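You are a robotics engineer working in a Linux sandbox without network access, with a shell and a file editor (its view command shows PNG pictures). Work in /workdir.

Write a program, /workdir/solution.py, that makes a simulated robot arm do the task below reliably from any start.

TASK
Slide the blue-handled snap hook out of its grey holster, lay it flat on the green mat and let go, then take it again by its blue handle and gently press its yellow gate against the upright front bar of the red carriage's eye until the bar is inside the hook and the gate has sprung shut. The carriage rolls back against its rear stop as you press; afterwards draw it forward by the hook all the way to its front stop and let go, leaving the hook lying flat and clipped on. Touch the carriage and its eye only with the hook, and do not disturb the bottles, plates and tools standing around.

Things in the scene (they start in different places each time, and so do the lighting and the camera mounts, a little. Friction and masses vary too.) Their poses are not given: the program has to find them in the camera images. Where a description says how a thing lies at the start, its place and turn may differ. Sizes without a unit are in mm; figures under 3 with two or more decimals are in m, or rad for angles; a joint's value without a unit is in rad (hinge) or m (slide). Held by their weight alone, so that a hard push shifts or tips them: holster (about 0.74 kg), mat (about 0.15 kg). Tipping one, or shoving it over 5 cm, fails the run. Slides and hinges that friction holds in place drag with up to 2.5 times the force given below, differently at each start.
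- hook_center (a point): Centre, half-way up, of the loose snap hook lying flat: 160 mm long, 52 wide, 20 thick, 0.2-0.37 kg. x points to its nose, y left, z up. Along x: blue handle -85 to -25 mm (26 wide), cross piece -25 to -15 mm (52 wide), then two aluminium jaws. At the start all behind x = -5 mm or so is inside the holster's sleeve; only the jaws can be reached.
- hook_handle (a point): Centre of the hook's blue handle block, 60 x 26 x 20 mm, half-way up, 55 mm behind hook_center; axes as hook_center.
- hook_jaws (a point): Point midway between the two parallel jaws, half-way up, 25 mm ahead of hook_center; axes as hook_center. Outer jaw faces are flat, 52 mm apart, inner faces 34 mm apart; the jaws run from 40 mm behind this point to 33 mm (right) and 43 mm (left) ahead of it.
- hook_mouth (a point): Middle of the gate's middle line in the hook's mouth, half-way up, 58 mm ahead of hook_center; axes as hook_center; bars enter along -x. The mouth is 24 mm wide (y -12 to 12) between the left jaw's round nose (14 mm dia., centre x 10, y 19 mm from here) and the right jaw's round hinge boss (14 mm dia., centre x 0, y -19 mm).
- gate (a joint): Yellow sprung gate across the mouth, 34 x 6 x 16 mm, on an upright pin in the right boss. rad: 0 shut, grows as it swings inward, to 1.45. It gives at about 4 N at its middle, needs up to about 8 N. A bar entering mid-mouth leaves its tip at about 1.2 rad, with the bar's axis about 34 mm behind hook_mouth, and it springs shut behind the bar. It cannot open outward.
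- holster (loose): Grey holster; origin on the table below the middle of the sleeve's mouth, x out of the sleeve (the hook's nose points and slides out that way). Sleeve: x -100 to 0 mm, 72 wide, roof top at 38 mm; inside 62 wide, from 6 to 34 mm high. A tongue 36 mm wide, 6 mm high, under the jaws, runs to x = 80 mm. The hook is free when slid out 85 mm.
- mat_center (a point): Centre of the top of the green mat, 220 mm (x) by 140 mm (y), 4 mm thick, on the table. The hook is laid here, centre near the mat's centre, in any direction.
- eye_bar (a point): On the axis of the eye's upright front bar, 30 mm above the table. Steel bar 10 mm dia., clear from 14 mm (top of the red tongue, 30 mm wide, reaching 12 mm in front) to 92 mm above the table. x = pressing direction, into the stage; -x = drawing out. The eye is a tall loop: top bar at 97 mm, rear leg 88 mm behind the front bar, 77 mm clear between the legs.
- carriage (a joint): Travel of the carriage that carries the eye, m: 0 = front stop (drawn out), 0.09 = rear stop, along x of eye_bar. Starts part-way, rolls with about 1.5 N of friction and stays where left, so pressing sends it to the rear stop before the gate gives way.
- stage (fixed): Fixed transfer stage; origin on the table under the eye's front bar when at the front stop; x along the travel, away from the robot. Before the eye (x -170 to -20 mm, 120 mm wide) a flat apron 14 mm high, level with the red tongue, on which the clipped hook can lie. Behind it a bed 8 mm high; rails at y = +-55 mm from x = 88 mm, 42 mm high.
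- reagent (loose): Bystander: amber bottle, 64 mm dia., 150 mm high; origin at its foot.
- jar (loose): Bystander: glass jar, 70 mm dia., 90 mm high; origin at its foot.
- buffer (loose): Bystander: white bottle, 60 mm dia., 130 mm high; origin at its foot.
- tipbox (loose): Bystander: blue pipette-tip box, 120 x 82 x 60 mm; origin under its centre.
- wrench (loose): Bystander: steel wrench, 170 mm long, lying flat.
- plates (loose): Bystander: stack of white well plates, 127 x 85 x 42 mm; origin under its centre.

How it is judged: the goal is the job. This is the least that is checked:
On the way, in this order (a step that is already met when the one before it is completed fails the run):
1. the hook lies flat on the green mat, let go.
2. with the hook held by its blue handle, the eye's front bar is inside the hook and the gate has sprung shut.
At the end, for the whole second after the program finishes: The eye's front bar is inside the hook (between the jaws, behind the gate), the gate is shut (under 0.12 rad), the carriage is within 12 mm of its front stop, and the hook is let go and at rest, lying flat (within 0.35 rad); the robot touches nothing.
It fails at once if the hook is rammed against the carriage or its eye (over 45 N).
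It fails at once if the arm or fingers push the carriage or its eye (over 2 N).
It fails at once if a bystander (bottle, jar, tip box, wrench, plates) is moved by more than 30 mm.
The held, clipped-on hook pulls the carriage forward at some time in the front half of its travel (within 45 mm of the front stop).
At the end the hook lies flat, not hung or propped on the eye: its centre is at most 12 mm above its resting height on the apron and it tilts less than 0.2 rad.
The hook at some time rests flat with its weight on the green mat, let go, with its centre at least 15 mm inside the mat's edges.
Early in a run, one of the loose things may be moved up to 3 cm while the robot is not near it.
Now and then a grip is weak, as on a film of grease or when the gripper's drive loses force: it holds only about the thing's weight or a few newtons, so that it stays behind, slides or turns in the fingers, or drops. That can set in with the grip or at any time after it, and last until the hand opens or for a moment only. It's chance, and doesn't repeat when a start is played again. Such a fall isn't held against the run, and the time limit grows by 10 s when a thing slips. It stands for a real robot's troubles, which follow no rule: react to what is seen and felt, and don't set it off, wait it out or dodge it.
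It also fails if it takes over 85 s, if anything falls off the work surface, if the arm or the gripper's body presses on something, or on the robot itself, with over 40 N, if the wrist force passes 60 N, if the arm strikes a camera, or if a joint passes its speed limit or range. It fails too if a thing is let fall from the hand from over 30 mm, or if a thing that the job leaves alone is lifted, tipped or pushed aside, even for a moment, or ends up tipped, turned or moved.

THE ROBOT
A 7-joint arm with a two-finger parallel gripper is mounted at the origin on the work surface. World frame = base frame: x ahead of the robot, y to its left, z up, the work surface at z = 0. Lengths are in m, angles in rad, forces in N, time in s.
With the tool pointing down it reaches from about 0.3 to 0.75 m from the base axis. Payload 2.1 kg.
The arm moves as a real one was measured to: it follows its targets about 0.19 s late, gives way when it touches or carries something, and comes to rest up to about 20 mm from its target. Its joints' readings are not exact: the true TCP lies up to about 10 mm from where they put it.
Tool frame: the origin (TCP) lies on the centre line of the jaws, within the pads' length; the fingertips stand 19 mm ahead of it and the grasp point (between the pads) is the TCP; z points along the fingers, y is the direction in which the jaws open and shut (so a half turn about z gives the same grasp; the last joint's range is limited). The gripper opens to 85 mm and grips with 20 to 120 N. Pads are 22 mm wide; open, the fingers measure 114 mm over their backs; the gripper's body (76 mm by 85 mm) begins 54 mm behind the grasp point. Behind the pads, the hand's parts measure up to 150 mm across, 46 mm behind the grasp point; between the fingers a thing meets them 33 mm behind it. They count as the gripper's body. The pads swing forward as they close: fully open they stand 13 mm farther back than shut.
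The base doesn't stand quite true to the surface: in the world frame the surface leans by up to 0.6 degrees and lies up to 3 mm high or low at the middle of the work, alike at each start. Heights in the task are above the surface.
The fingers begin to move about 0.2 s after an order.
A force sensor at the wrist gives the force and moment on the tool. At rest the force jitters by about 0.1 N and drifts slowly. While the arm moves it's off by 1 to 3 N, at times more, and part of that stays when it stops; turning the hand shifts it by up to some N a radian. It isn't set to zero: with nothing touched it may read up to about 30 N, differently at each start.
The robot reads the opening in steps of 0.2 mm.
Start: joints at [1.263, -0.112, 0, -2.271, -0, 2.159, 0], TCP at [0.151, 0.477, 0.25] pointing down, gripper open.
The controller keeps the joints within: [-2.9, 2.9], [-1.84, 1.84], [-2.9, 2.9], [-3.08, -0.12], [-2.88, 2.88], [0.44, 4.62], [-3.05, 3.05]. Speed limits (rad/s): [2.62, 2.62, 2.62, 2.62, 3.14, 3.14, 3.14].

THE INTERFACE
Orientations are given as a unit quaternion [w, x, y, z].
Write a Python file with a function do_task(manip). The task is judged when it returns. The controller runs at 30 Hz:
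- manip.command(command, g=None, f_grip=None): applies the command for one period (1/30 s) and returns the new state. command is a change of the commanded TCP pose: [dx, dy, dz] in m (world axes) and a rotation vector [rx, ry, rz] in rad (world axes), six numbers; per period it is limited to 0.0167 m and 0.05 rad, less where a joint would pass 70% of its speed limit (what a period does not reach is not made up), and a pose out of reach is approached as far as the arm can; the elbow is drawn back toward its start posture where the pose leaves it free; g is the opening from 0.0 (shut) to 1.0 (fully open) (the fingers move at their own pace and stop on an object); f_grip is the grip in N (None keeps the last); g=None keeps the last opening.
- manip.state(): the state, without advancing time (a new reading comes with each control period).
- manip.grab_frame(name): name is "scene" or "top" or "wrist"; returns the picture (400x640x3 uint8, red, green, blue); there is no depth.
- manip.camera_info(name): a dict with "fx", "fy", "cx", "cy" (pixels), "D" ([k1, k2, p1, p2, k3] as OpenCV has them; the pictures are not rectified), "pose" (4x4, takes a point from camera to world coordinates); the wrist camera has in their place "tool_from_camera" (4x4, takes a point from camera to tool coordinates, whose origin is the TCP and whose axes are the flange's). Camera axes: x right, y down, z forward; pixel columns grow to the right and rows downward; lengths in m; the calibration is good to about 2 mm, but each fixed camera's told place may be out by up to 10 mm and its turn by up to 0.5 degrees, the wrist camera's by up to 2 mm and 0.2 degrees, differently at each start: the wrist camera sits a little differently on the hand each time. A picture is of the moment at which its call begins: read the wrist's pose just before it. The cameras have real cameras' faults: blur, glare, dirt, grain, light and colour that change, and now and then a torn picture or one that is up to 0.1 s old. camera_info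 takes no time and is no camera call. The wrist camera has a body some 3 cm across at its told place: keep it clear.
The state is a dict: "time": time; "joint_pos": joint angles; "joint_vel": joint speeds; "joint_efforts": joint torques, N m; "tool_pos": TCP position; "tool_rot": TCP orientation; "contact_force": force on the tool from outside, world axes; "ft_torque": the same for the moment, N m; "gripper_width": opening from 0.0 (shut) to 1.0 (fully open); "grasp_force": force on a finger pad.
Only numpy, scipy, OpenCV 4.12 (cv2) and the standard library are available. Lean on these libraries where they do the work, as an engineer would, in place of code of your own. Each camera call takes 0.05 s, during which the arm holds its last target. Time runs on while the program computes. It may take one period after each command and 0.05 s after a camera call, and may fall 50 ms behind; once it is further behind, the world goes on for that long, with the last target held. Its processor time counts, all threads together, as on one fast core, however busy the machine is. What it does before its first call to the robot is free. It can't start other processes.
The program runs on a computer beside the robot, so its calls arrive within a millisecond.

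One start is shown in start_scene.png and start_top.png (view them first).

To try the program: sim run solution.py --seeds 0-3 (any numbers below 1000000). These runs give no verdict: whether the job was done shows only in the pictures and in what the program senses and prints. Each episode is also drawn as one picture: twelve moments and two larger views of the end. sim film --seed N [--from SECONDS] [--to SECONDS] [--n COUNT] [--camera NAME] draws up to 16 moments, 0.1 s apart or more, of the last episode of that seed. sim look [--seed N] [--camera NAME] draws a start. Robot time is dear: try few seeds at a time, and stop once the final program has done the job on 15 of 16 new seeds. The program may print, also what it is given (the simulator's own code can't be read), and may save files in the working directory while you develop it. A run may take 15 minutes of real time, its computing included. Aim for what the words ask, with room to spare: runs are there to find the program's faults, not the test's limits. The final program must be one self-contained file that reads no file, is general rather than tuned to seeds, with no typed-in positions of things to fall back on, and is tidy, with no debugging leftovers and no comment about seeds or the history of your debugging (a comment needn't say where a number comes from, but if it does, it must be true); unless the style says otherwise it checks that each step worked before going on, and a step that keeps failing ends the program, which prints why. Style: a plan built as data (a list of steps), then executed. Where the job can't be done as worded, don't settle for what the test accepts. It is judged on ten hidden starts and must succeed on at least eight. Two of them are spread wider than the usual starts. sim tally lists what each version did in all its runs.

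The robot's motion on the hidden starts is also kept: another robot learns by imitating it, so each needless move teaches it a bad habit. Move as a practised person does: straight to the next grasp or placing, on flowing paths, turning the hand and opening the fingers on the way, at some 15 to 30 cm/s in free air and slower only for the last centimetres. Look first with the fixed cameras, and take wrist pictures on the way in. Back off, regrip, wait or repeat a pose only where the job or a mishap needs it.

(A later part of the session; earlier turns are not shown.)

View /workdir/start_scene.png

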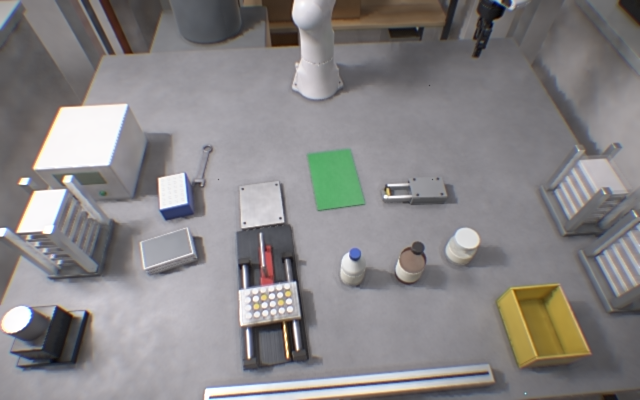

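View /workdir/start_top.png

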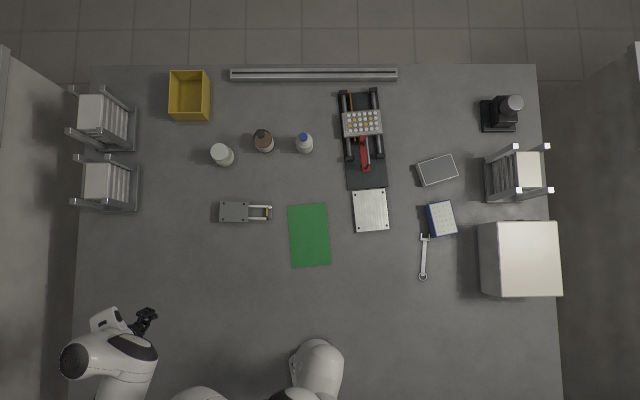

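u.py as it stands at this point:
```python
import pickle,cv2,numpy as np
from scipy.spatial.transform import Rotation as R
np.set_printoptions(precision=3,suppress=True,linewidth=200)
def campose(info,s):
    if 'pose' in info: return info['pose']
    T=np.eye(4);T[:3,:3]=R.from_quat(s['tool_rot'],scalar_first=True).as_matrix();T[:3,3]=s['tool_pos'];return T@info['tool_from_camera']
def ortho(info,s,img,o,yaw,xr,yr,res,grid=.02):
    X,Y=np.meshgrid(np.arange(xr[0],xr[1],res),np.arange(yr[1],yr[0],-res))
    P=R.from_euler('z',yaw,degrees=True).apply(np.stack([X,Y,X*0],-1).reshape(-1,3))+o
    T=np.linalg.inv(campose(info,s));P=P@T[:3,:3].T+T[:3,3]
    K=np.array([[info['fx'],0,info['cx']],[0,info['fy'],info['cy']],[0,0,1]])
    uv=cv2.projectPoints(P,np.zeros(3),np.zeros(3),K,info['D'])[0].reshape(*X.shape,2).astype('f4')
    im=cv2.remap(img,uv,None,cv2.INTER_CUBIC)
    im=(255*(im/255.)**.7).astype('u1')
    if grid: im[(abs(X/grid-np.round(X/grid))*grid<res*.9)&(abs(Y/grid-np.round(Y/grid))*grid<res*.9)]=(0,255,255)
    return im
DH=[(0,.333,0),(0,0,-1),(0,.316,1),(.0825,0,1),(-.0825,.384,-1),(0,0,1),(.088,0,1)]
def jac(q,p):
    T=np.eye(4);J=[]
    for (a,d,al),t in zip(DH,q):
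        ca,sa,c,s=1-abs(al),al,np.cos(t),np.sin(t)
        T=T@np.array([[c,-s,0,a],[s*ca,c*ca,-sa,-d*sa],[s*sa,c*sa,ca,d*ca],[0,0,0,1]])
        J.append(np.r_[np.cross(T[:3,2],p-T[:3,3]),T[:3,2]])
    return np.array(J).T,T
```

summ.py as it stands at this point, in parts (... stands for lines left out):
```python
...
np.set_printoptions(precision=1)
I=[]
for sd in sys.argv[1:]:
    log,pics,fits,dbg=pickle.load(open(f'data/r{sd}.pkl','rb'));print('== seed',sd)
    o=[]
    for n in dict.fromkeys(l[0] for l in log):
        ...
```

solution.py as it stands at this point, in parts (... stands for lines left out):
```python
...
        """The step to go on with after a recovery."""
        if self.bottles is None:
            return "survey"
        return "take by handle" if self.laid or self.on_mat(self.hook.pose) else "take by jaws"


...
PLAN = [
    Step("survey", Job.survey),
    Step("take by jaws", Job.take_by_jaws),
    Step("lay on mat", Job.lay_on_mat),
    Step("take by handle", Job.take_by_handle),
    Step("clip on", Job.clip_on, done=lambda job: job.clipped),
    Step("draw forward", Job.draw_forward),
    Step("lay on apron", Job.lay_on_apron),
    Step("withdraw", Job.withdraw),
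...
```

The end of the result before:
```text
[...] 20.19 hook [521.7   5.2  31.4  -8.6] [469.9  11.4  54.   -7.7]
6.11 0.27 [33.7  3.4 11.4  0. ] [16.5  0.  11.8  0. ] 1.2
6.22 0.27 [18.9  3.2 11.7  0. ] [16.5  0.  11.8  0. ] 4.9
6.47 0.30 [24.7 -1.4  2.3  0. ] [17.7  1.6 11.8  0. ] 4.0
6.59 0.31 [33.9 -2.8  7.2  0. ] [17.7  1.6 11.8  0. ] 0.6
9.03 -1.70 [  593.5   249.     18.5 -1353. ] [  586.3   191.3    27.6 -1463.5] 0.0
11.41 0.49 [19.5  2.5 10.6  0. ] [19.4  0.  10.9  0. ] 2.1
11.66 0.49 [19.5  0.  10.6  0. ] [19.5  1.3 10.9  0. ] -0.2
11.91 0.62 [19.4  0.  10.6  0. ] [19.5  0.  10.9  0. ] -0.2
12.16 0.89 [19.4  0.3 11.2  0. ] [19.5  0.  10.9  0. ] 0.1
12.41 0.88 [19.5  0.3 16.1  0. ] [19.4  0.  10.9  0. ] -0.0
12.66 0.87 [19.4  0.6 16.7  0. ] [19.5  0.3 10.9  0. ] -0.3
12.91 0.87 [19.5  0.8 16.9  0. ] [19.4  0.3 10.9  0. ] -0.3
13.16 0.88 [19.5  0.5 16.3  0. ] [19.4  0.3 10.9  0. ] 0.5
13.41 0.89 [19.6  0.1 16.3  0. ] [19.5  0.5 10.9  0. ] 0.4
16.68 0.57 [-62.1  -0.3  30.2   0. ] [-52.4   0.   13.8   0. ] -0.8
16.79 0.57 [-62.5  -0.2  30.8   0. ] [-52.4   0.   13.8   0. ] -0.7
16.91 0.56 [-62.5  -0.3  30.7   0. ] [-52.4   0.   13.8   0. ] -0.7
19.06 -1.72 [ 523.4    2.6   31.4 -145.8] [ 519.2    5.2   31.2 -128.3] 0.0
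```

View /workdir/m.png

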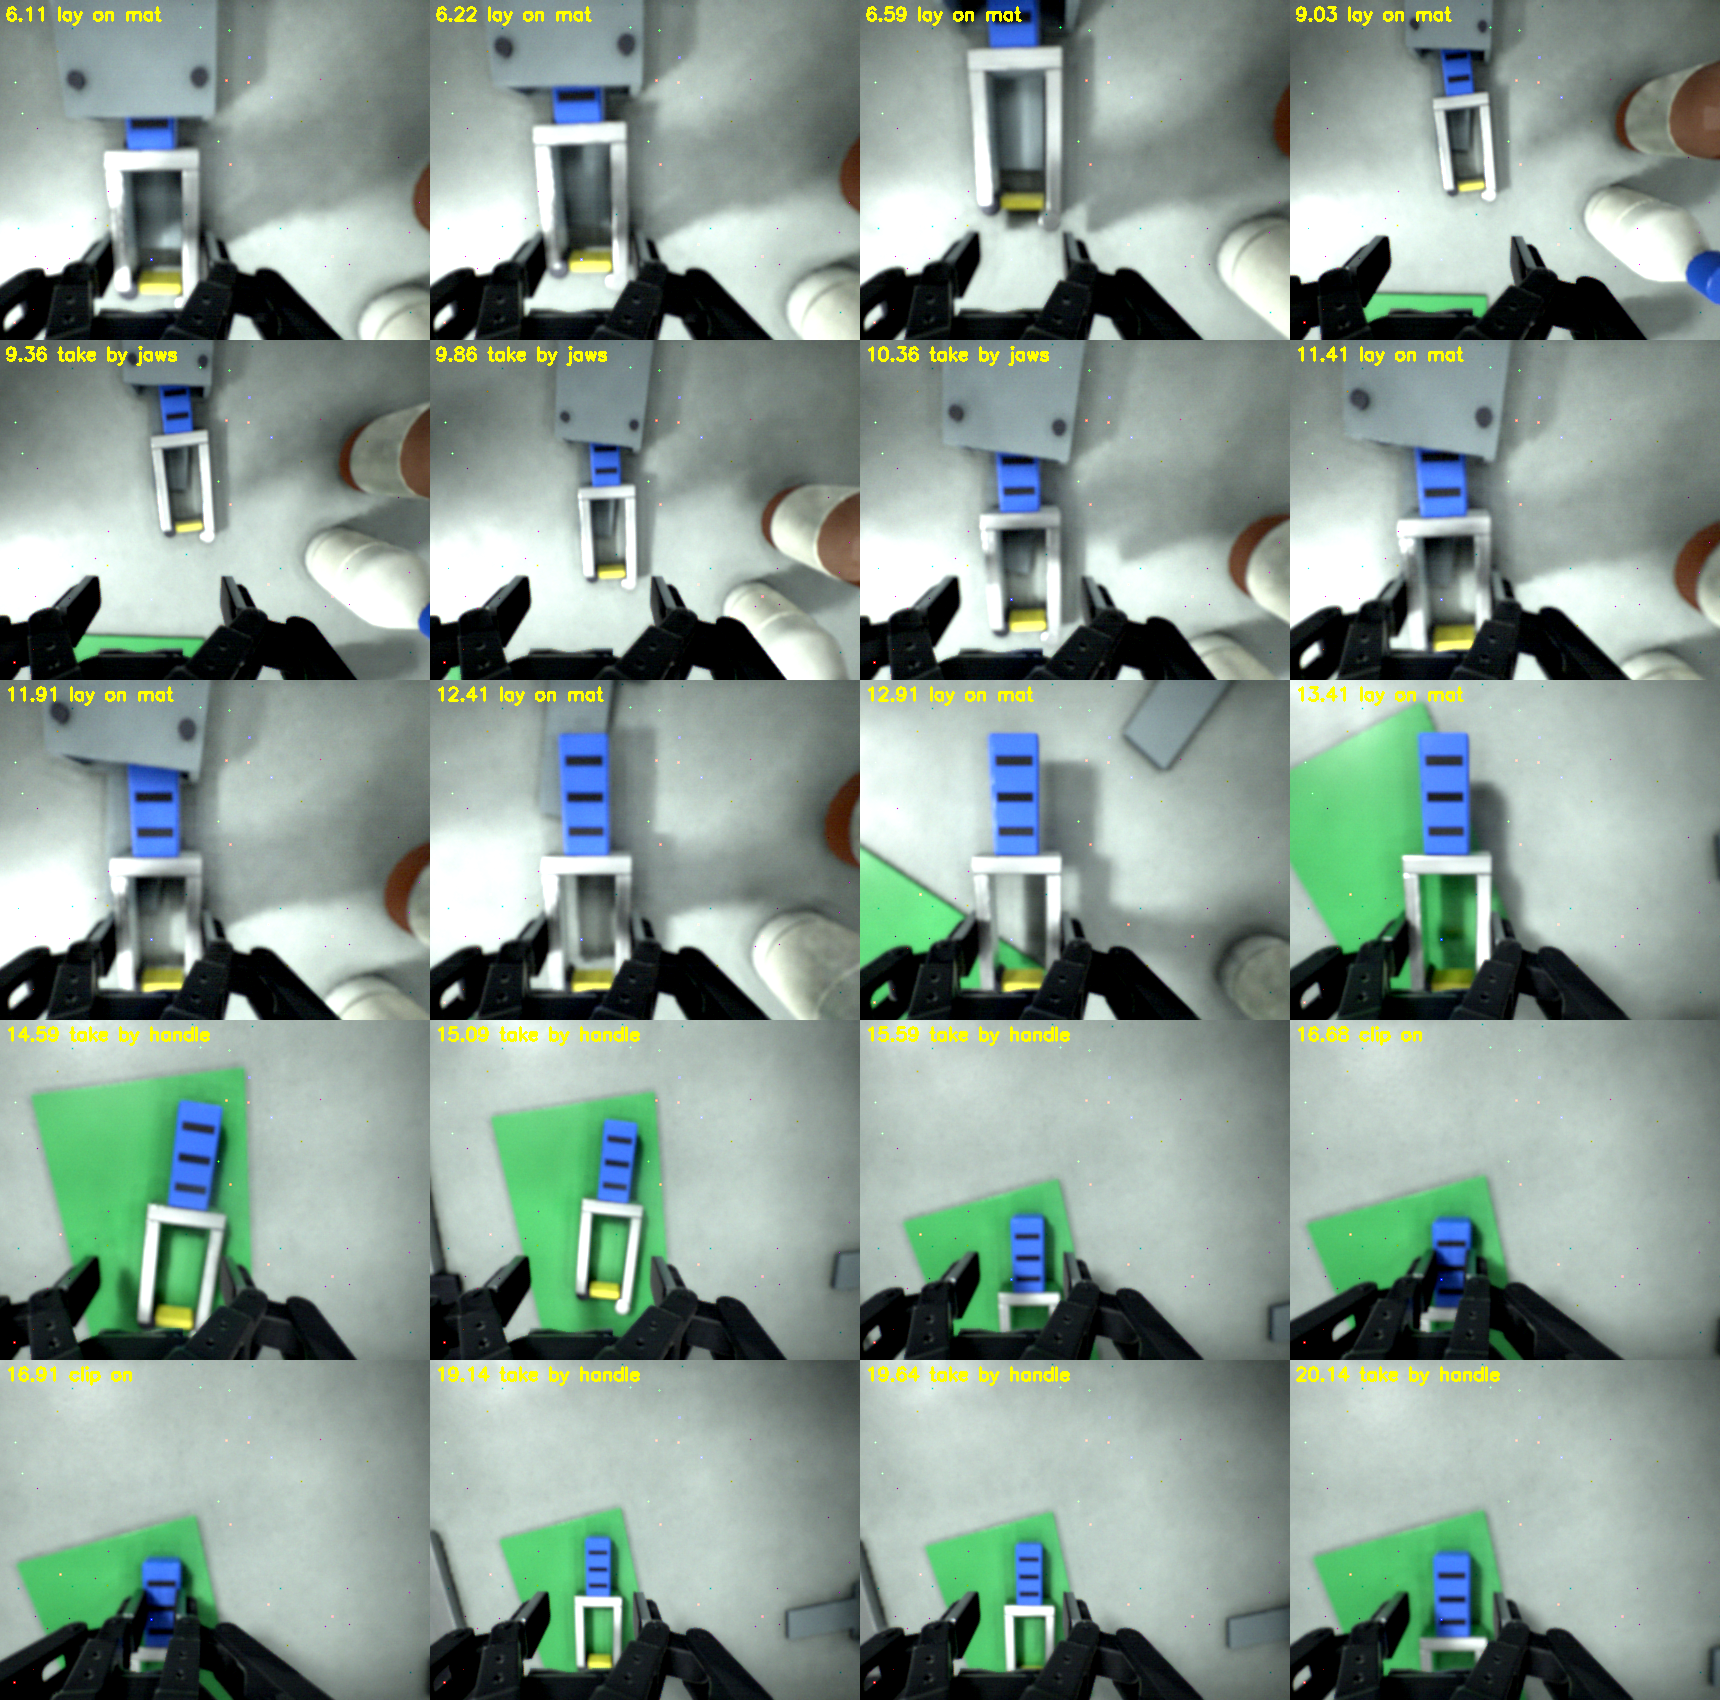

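```bash
cd /workdir; python3 - <<'E'
from u import *
for sd in (3,4,5,9,10,11,14):
    log,pics,fits,dbg=pickle.load(open(f'data/r{sd}.pkl','rb'))
    p=[p for p in pics if p[4]=='take by handle'][0];q=pics[-1]
    weak=[(round(l[1]['time'],1),round(l[1]['grasp_force'])) for l in log if l[0] in('lay on mat','clip on','draw forward') and 0<l[1]['grasp_force']<70]
    print(sd,'holster z %.1f touch table %.1f stage %.1f'%(p[5]['holster'][2]*1e3,p[5]['hook'][2]*1e3-14,q[5]['stage'][2]*1e3),len(weak),weak[:3], 'seat',[round(1e3*np.linalg.norm((a[2]-b[2])[:2]),1) for a,b in zip(fits,fits[1:]) if a[1]=='holster' and b[1]=='hook'])
E
sed -n '/^class Job/,$p' solution.py
```

```text
3 holster z 3.2 touch table 4.4 stage 1.7 0 [] seat [np.float64(9.2), np.float64(9.1), np.float64(8.6), np.float64(9.5), np.float64(9.7), np.float64(10.0)]
4 holster z 3.4 touch table 1.1 stage -0.2 0 [] seat [np.float64(2.3), np.float64(9.8), np.float64(2.1), np.float64(5.0), np.float64(5.2)]
5 holster z 0.8 touch table -0.6 stage 0.5 0 [] seat [np.float64(9.8), np.float64(10.2), np.float64(11.6), np.float64(12.0), np.float64(11.6), np.float64(13.7), np.float64(18.1)]
9 holster z 4.0 touch table 5.7 stage 4.0 0 [] seat [np.float64(8.5), np.float64(9.9), np.float64(9.5), np.float64(9.6), np.float64(9.4), np.float64(9.1)]
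10 holster z 4.2 touch table 1.7 stage 0.2 0 [] seat [np.float64(2.8), np.float64(8.3), np.float64(2.3)]
11 holster z 2.5 touch table 17.4 stage 17.4 68 [(5.4, 20), (5.4, 9), (5.5, 7)] seat [np.float64(6.5), np.float64(6.7), np.float64(7.2), np.float64(7.3), np.float64(4.3)]
14 holster z 4.5 touch table 2.7 stage 1.4 0 [] seat [np.float64(2.2), np.float64(5.5)]
class Job:
    """What is known of the scene, and the steps that act on it."""

    def __init__(self, manip):
        self.robot = Robot(manip)
        self.camera_shift = np.zeros(2)
        self.stage = self.holster = self.hook = None  # estimates
        self.mat = self.bottles = self.travel = None
        self.grip = self.held = None  # the grip in use, and the TCP's measured pose in the hook's frame
        self.in_hand, self.doubts = [], 0
        self.laid = self.clipped = False

    @property
    def load(self):
        """Pose of the held hook."""
        return compose(self.robot.pose, -self.held)

    def in_holster(self, hook):
        x, y, _, yaw = relative(self.holster.pose, hook)
        return -0.03 < x < FREE_OF_SLEEVE - 0.008 and abs(y) < 0.04 and abs(yaw) < 0.6

    def on_mat(self, hook):
        ends = [relative(self.mat, compose(hook, pose(x)))[:2] for x in (-0.05, 0.03)]
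        return np.all(np.abs(ends) < [0.1, 0.065]) and np.all(np.abs(relative(self.mat, hook)[:2]) < [0.075, 0.038])

    # ---- looking

    def fixed_views(self):
        top, scene = self.robot.fixed_view("top"), self.robot.fixed_view("scene")
        top.centre[:2] += self.camera_shift
        scene.centre[:2] -= self.camera_shift
        return [top, scene]

    def watch_holster(self):
        view = self.robot.wrist_view()
        fit = self.holster.match(view, FULL_HOLSTER, 0.36, free_height=True)
        if fit is not None:
            holster = view.refine(HOLSTER, fit, free_height=True)
            self.holster.add(holster)
            hook, score = view.search(JAWS, [compose(holster, HOOK_IN_HOLSTER)],
                                      grid(span(0.012, 0.003), span(0.006, 0.003), 0, span(0.08, 0.04)))
            if score > 0.3:
                self.hook.add(hook)

    def watch_hook(self):
        hidden = self.in_holster(self.hook.pose)
        fit = self.hook.match(self.robot.wrist_view(), JAWS if hidden else HOOK, 0.42 if hidden else 0.33)
        if fit is not None:
            self.hook.add(fit)

    def watch_load(self):
        """Follow the hook in the fingers, as soon as its handle shows, and the stage once it is near."""
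        robot = self.robot
        sheathed = self.in_holster(self.load)
        if sheathed and relative(self.holster.pose, self.load)[0] < 0.048:
            return False
        view = robot.wrist_view()
        if sheathed:
            view.hide([compose(self.holster.pose, grid([-0.1, 0], [-0.036, 0.036], 0.038))])
        fit, score = view.search(HANDLE, [self.load], grid(span(0.024, 0.002), span(0.004, 0.002)), not sheathed)
        steady = score > (0.15 if sheathed else 0.28)
        if steady:
            handle = compose(fit, HANDLE_CENTRE)
            self.in_hand.append(HANDLE_CENTRE + pose(*(robot.rotation * DOWN).inv().apply((robot.pose - handle)[:3])))
            slid, _, sunk, _ = self.in_hand[-1] - np.mean(self.in_hand[:-1][:4], 0)
            steady = abs(slid) < 0.009 and abs(sunk) < 0.007
            DEBUG(robot.time, score, self.in_hand[-1], self.held, fit[3] - robot.pose[3])
            if not steady:
                self.in_hand.pop()
        self.doubts = 0 if steady else self.doubts + 1
        require(self.doubts < 3, "the hook has slipped in the fingers")
        self.held[:2] = np.median(self.in_hand[-5:], 0)[:2]
        if self.grip is BY_HANDLE and np.linalg.norm(robot.pose[:2] - self.stage.pose[:2]) < 0.25:
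            self.watch_stage(view, self.load)
        return bool(steady)

    def watch_stage(self, view, hook):
        """Fit the apron, trusting only pictures that show at least two of its screws."""
        view.hide([compose(hook, grid([-0.087, NOSE], [-0.015, 0.015], [-HALF_THICK, HALF_THICK]))])
        shifts = span(0.009 if len(self.stage.fits) > 2 else 0.027, 0.003)
        offsets = grid(shifts, shifts, span(0.005, 0.005), span(0.03, 0.03))
        fit, score = view.search(APRON, [self.stage.pose], offsets, free_height=True)
        if (score > 0.27 and view.scores(APRON_SCREWS, fit[None])[0] > 0.25
                and np.all(np.abs(fit - self.stage.guess) < [0.04, 0.04, 0.02, 0.08])):
            self.stage.add(fit)

    # ---- handling

    def hook_to(self, frame, speed, **where):
        """The leg that brings the held hook to a pose in a frame."""
        return Leg(compose(compose(frame, pose(**where)), self.held), speed)

    def detour(self, start, goal):
        """The least shift of the half-way point that keeps hook and hand clear between two poses of the hook."""
        obstacles = np.vstack([self.bottles, discs(self.holster.pose, [-0.08, -0.05, -0.02], [-0.016, 0.016], 0.028),
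                               discs(self.stage.pose, [0.1, 0.14, 0.18], [-0.055, 0.055], 0.024),
                               discs(self.stage.pose, self.travel + np.array([0, 0.03, 0.06]), 0, 0.008)])

        def cost(shift):
            via = (start + goal) / 2 + shift
            path = np.vstack([np.linspace(start, via, 10), np.linspace(via, goal, 10)])
            length = np.linalg.norm(np.diff(path[:, :2], axis=0), axis=1).sum()
            room = np.minimum(clearance(HOOK_OUTLINE, path, obstacles),
                              clearance(HAND_OUTLINE, compose(path, self.held), self.bottles) - 0.015)
            return length + 2 * np.maximum(0.018 - room, 0).sum() + 0.01 * np.linalg.norm(shift)

        return min(grid(span(0.08, 0.02), span(0.08, 0.02)), key=cost)

    def grasp(self, grip, look, hover):
        """Go to the hook, watching it on the way in, and close on it."""
        robot = self.robot
        start, first_goal = robot.pose, robot.reachable(compose(self.hook.pose, grip.hand))
        clear = pose(*start[:2], max(start[2], first_goal[2] + hover), start[3])

        def route():
            goal = compose(self.hook.pose, grip.hand)
            if robot.pose[2] > goal[2] + 0.022:
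                robot.opening = grip.opening
            return [Leg(clear, 0.13), Leg(goal + pose(z=hover), 0.17), Leg(goal + pose(z=0.03), 0.13),
                    Leg(goal + pose(z=0.01), NEAR), Leg(goal, 0.04)]

        gap = first_goal + pose(z=hover) - clear
        unwatched = 1 - 0.12 / max(np.linalg.norm(gap[:3]), 1e-6)
        if unwatched > 0 and start[2] == clear[2]:
            robot.opening = grip.opening
            clear = clear + gap * [unwatched, unwatched, unwatched, max(unwatched, 0.75)]
            robot.follow(lambda: [Leg(clear, FAST)], limit=30)
        robot.tare()
        robot.follow(route, look, settle=0.25)
        require(len(self.hook.fits) >= 2, "the wrist camera did not find the hook")
        there = robot.wait(1.2, lambda: np.all(np.abs(relative(robot.guide, robot.pose)) < [0.004, 0.003, 0.003, 0.04]))
        require(there, "the hand did not get to the hook")
        robot.tare()
        robot.opening = 0
        self.grip, self.held = grip, grip.hand.copy()
        robot.wait(1.2, lambda: robot.width < grip.width + 0.001)
        robot.wait(0.1)
        self.held[[0, 2]] = relative(self.hook.pose, robot.pose)[[0, 2]]  # the pads centre and square the hook
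        self.in_hand, self.doubts = [self.held.copy()], 0
        self.check_grip()

    def check_grip(self):
        require(abs(self.robot.width + PAD_GIVE - self.grip.width) < 0.005, "the hook is not between the fingers")

    def touch_down(self, depth):
        """Sink slowly until the hook bears on something."""
        robot = self.robot
        below = robot.guide - pose(z=depth)
        robot.tare()
        touched = robot.follow(lambda: [Leg(below, TOUCH)], until=lambda: robot.force[2] > 4.5, settle=0.6, limit=35)
        robot.slacken([2])
        return touched

    def let_go(self):
        robot, grip = self.robot, self.grip
        self.hook, self.grip = Estimate(self.load), None
        robot.opening = grip.opening
        require(robot.wait(1.5, lambda: robot.width > grip.width + 0.004), "the fingers did not open")

    # ---- steps

    def survey(self):
        """Find everything with the fixed cameras, first shifting the two so that they agree."""
        views = self.fixed_views()
        finds = [[find(view)[0] for view in views] for find in (find_mat, find_stage)]
        gaps = [(b - a)[:2] for a, b in finds if a is not None and b is not None]
        gaps = [gap for gap in gaps if np.linalg.norm(gap) < 0.05]
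        require(gaps, "the fixed cameras do not agree")
        shift = np.mean(gaps, 0) / 2
        self.camera_shift += shift
        views[0].centre[:2] += shift
        views[1].centre[:2] -= shift
        stage = find_in_all(views, find_stage, STAGE)
        holster = find_in_all(views, find_holster, FULL_HOLSTER)
        self.mat = find_in_all(views, find_mat, MAT)
        for name, found in (("stage", stage), ("holster", holster), ("mat", self.mat)):
            require(found is not None, f"the {name} is not to be seen")
        self.stage, self.holster = Estimate(stage), Estimate(holster)
        self.hook = Estimate(compose(holster, HOOK_IN_HOLSTER))
        self.travel = carriage_travel(views, stage)
        require(self.travel is not None, "the carriage is not to be seen")
        places = pose(*(holster + self.mat)[:2] / 2) + grid(span(0.36, 0.006), span(0.42, 0.006))
        self.bottles = np.array([[*places[sum(view.scores(model, places, 0.005) for view in views).argmax(), :2], radius]
                                 for radius, model in BOTTLES])

    def take_by_jaws(self):
        """Grip across both jaws or, where a bottle stands close, the one jaw that keeps the hand farther from it."""
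        slide = compose(self.hook.pose, grid(np.linspace(0, 0.12, 7)))

        def room(grip):
            return clearance(HAND_OUTLINE, compose(slide, grip.hand), self.bottles).min()

        grip = BOTH_JAWS if room(BOTH_JAWS) > 0.035 else max(ONE_JAW, key=room)
        seated = np.linalg.norm((relative(self.holster.pose, self.hook.pose) - HOOK_IN_HOLSTER)[:2]) < 0.01
        self.grasp(grip, self.watch_holster if seated else self.watch_hook, 0.085)

    def lay_on_mat(self):
        robot = self.robot
        mat, score = find_mat(robot.fixed_view("scene"))
        if score > 0.4:
            self.mat = mat - pose(*self.camera_shift)
        start, table = self.load, self.holster.pose[2]
        spot = pose(*self.mat[:2], table + MAT_TOP + HALF_THICK, self.stage.pose[3])
        above = pose(*spot[:2], table + CARRY_HEIGHT, spot[3])
        legs, ahead = [], 0.0
        if self.in_holster(start):
            out = FREE_OF_SLEEVE - relative(self.holster.pose, start)[0]
            legs = [self.hook_to(start, NEAR, x=min(out, 0.015), z=0.002), self.hook_to(start, 0.12, x=out, z=0.003)]
            ahead = out + 0.015
        lifted = compose(start, pose(ahead, 0, max(above[2] - start[2] - 0.004, 0.008)))
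        via = (lifted + above) / 2 + self.detour(lifted, above)
        legs += [self.hook_to(lifted, 0.12), self.hook_to(via, FAST), self.hook_to(above, FAST),
                 self.hook_to(spot, PRESS, z=0.008)]
        robot.follow(lambda: legs, self.watch_load, self.check_grip, limit=25)
        require(self.touch_down(0.02), "the hook did not touch the mat")
        self.check_grip()
        self.stage.pose[2] = self.load[2] - HALF_THICK - MAT_TOP
        self.let_go()

    def take_by_handle(self):
        def look():
            self.watch_hook()
            if not self.laid and len(self.hook.fits) >= 3:
                require(self.on_mat(self.hook.pose), "the hook does not lie on the mat")
                self.laid = True

        self.grasp(BY_HANDLE, look, 0.04)

    def clip_on(self):
        """Line the hook up before the eye and press on until the bar, at the rear stop, is well past the gate."""
        robot, stage = self.robot, self.stage
        lifted = pose(*self.load[:2], stage.pose[2] + CLIP_HEIGHT, self.load[3])
        x, y = relative(stage.pose, lifted)[:2]
        line_up, speed, shift = self.travel - NOSE - 0.03, FAST, pose()
        if abs(y) < 0.04 and x > line_up:
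            line_up, speed = max(line_up, min(x - 0.04, REAR_STOP - NOSE - 0.03)), NEAR
        else:
            shift = self.detour(lifted, compose(stage.pose, pose(line_up)))

        def approach():
            before = compose(stage.pose, pose(line_up, 0, CARRY_HEIGHT))
            return [self.hook_to(lifted, NEAR), self.hook_to((lifted + before) / 2 + shift + pose(z=0.004), speed),
                    self.hook_to(before, min(speed, 0.17)),
                    self.hook_to(stage.pose, PRESS, x=line_up + 0.025, z=CLIP_HEIGHT)]

        robot.follow(approach, self.watch_load, self.check_grip, limit=25)
        robot.tare()
        robot.follow(lambda: [self.hook_to(stage.pose, PRESS, x=REAR_STOP - NOSE + 0.012, z=CLIP_HEIGHT)],
                     self.watch_load, self.check_grip, limit=15)
        require(len(stage.fits) >= 2, "the wrist camera did not find the stage")
        robot.follow(lambda: [self.hook_to(stage.pose, 0.033, x=REAR_STOP - BAR_WELL_INSIDE, z=CLIP_HEIGHT)],
                     self.watch_load, self.check_grip, settle=0.35)
        require(relative(stage.pose, self.load)[0] > REAR_STOP - BAR_WELL_INSIDE - 0.009, "the hook stopped short")
        self.clipped, self.travel = True, REAR_STOP

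    def draw_forward(self):
        """Pull until the front stop holds the hook back, which it can only do through the shut gate."""
        robot, stage = self.robot, self.stage
        lifted = pose(*compose(robot.guide, -self.held)[:2], stage.pose[2] + CLIP_HEIGHT, self.load[3])

        def route():
            return [self.hook_to(lifted, NEAR), self.hook_to(stage.pose, NEAR, x=0.008 - BAR_ON_GATE, z=CLIP_HEIGHT - 0.005),
                    self.hook_to(stage.pose, TOUCH, x=-0.016 - BAR_ON_GATE, z=CLIP_HEIGHT - 0.008)]

        def at_stop():
            self.check_grip()
            return robot.force[0] > 8 and relative(stage.pose, self.load)[0] < 0.007 - BAR_ON_GATE

        if not robot.follow(route, self.watch_load, at_stop, settle=0.6):
            self.clipped = False
            raise StepFailed("the hook did not meet the front stop")
        self.travel = 0.0

    def lay_on_apron(self):
        robot = self.robot
        robot.slacken([0, 1])
        slack = compose(robot.guide, pose(0.001, 0, -0.004))
        robot.follow(lambda: [Leg(slack, NEAR)], limit=35)
        require(self.touch_down(0.018), "the hook did not touch the apron")
        self.let_go()

    def withdraw(self):
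        """Lift the hand away, and see that the hook lies round the bar at the front stop."""
        robot = self.robot
        away = robot.pose + pose(z=0.12)
        robot.tare()
        robot.follow(lambda: [Leg(away, 0.18)], settle=0.55, limit=35)
        views = [robot.wrist_view() for _ in range(3)]
        for view in views:
            fit = self.hook.match(view, HOOK, 0.3, free_height=True)
            if fit is not None:
                self.hook.add(fit)
            self.watch_stage(view, self.hook.pose)
        stage = self.stage.pose
        require(self.hook.fits, "the hook is not where it was laid")
        x, y, z, _ = relative(self.hook.pose, stage)
        travel = carriage_travel(views, stage)
        DEBUG(robot.time, 0, relative(self.hook.pose, stage), [travel], 0)
        require(0 < x < BAR_ON_GATE + 0.01 and abs(y) < 0.02, "the hook does not lie round the bar")
        require(-z < APRON_TOP + HALF_THICK + 0.012, "the hook does not lie flat")
        require(travel is None or travel < 0.009, "the carriage is not at its front stop")

    # ---- after a mishap

    def recover(self):
        """Put down what may still be in the hand, lift the hand and see where the hook lies."""
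        robot = self.robot
        robot.halt()
        if self.bottles is None:
            return
        if self.grip is not None:
            if robot.width > self.grip.width / 2:
                self.put_down()
            self.let_go()
        above = pose(*robot.pose[:2], max(robot.pose[2], self.holster.pose[2] + 0.12), robot.pose[3])
        robot.follow(lambda: [Leg(above, 0.15)], settle=0.55, limit=np.inf)
        self.relocate()

    def put_down(self):
        robot = self.robot
        x, y = relative(self.stage.pose, self.load)[:2]
        pressing = not self.clipped and abs(y) < 0.04 and x > self.travel - NOSE
        ease = max(0.005, x - (REAR_STOP - NOSE)) if pressing else 0.0
        eased = compose(robot.pose, pose(-ease))
        low = eased - pose(z=max(self.load[2] - self.rest_height(self.load) - 0.008, 0))
        robot.follow(lambda: [Leg(eased, PRESS), Leg(low, 0.035)], until=lambda: robot.force[2] > 15, limit=np.inf)
        below = robot.guide - pose(z=0.011)
        robot.follow(lambda: [Leg(below, TOUCH)], until=lambda: robot.force[2] > 8, settle=0.3, limit=np.inf)

    def rest_height(self, hook):
        """Height of the hook's centre if it lies where the pose says."""
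        table, support = self.stage.pose[2] if self.laid else self.holster.pose[2], [0.0]
        if self.in_holster(hook):
            return self.holster.pose[2] + HOOK_IN_HOLSTER[2]
        for point in compose(hook, grid([-0.06, -0.02, 0.02])):
            x, y = relative(self.stage.pose, point)[:2]
            support += [APRON_TOP * (-0.17 < x < -0.02 and abs(y) < 0.07), BED_TOP * (x > -0.02 and abs(y) < 0.085),
                        MAT_TOP * np.all(np.abs(relative(self.mat, point)[:2]) < [0.11, 0.07]),
                        HOLSTER_FLOOR * self.in_holster(point)]
        return table + max(support) + HALF_THICK

    def relocate(self):
        """Look for the loose hook: under the hand, part-way in the holster, then anywhere on the table."""
        view = self.robot.wrist_view()
        hook, score = find_hook(view, self.rest_height(self.hook.pose))
        if not self.laid:
            slides = grid(np.arange(-0.006, FREE_OF_SLEEVE, 0.003), span(0.012, 0.003), 0, span(0.16, 0.04))
            sheathed, sheathed_score = view.search(JAWS, [compose(self.holster.pose, HOOK_IN_HOLSTER)], slides)
            if score < 0.45 < sheathed_score:
                hook, score = sheathed, sheathed_score
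        if score < 0.35:
            views = self.fixed_views()
            hook = find_in_all(views, find_hook, HOOK, 0.2)
            holster = None if self.laid else find_in_all(views, find_holster, FULL_HOLSTER)
            if hook is None and holster is not None:
                self.holster, hook = Estimate(holster), compose(holster, HOOK_IN_HOLSTER)
        hook = self.hook.pose if hook is None else hook
        DEBUG(self.robot.time, -score - 1, hook, self.hook.pose, 0)
        self.hook = Estimate(pose(*hook[:2], self.rest_height(hook), wrap(hook[3])))
        x, y = relative(self.stage.pose, compose(hook, pose(0.025)))[:2]
        self.clipped = self.clipped and abs(y) < 0.03 and x > -0.04

    def resume_at(self):
        """The step to go on with after a recovery."""
        if self.bottles is None:
            return "survey"
        return "take by handle" if self.laid or self.on_mat(self.hook.pose) else "take by jaws"


Step = namedtuple("Step", "name action done", defaults=[lambda job: False])
PLAN = [
    Step("survey", Job.survey),
    Step("take by jaws", Job.take_by_jaws),
    Step("lay on mat", Job.lay_on_mat),
    Step("take by handle", Job.take_by_handle),
    Step("clip on", Job.clip_on, done=lambda job: job.clipped),
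    Step("draw forward", Job.draw_forward),
    Step("lay on apron", Job.lay_on_apron),
    Step("withdraw", Job.withdraw),
]
TRIES = 4


def do_task(manip):
    job, failures, index = Job(manip), Counter(), 0
    while index < len(PLAN):
        step = PLAN[index]
        try:
            if not step.done(job):
                step.action(job)
            index += 1
        except StepFailed as failure:
            failures[step.name] += 1
            print(f"'{step.name}' failed: {failure}")
            try:
                job.recover()
                require(failures[step.name] < TRIES, f"'{step.name}' failed {TRIES} times: {failure}")
            except StepFailed as reason:
                print(f"Giving up: {reason}")
                return
            index = [step.name for step in PLAN].index(job.resume_at())
    print("Done: the hook lies clipped on, with the carriage at its front stop.")
```

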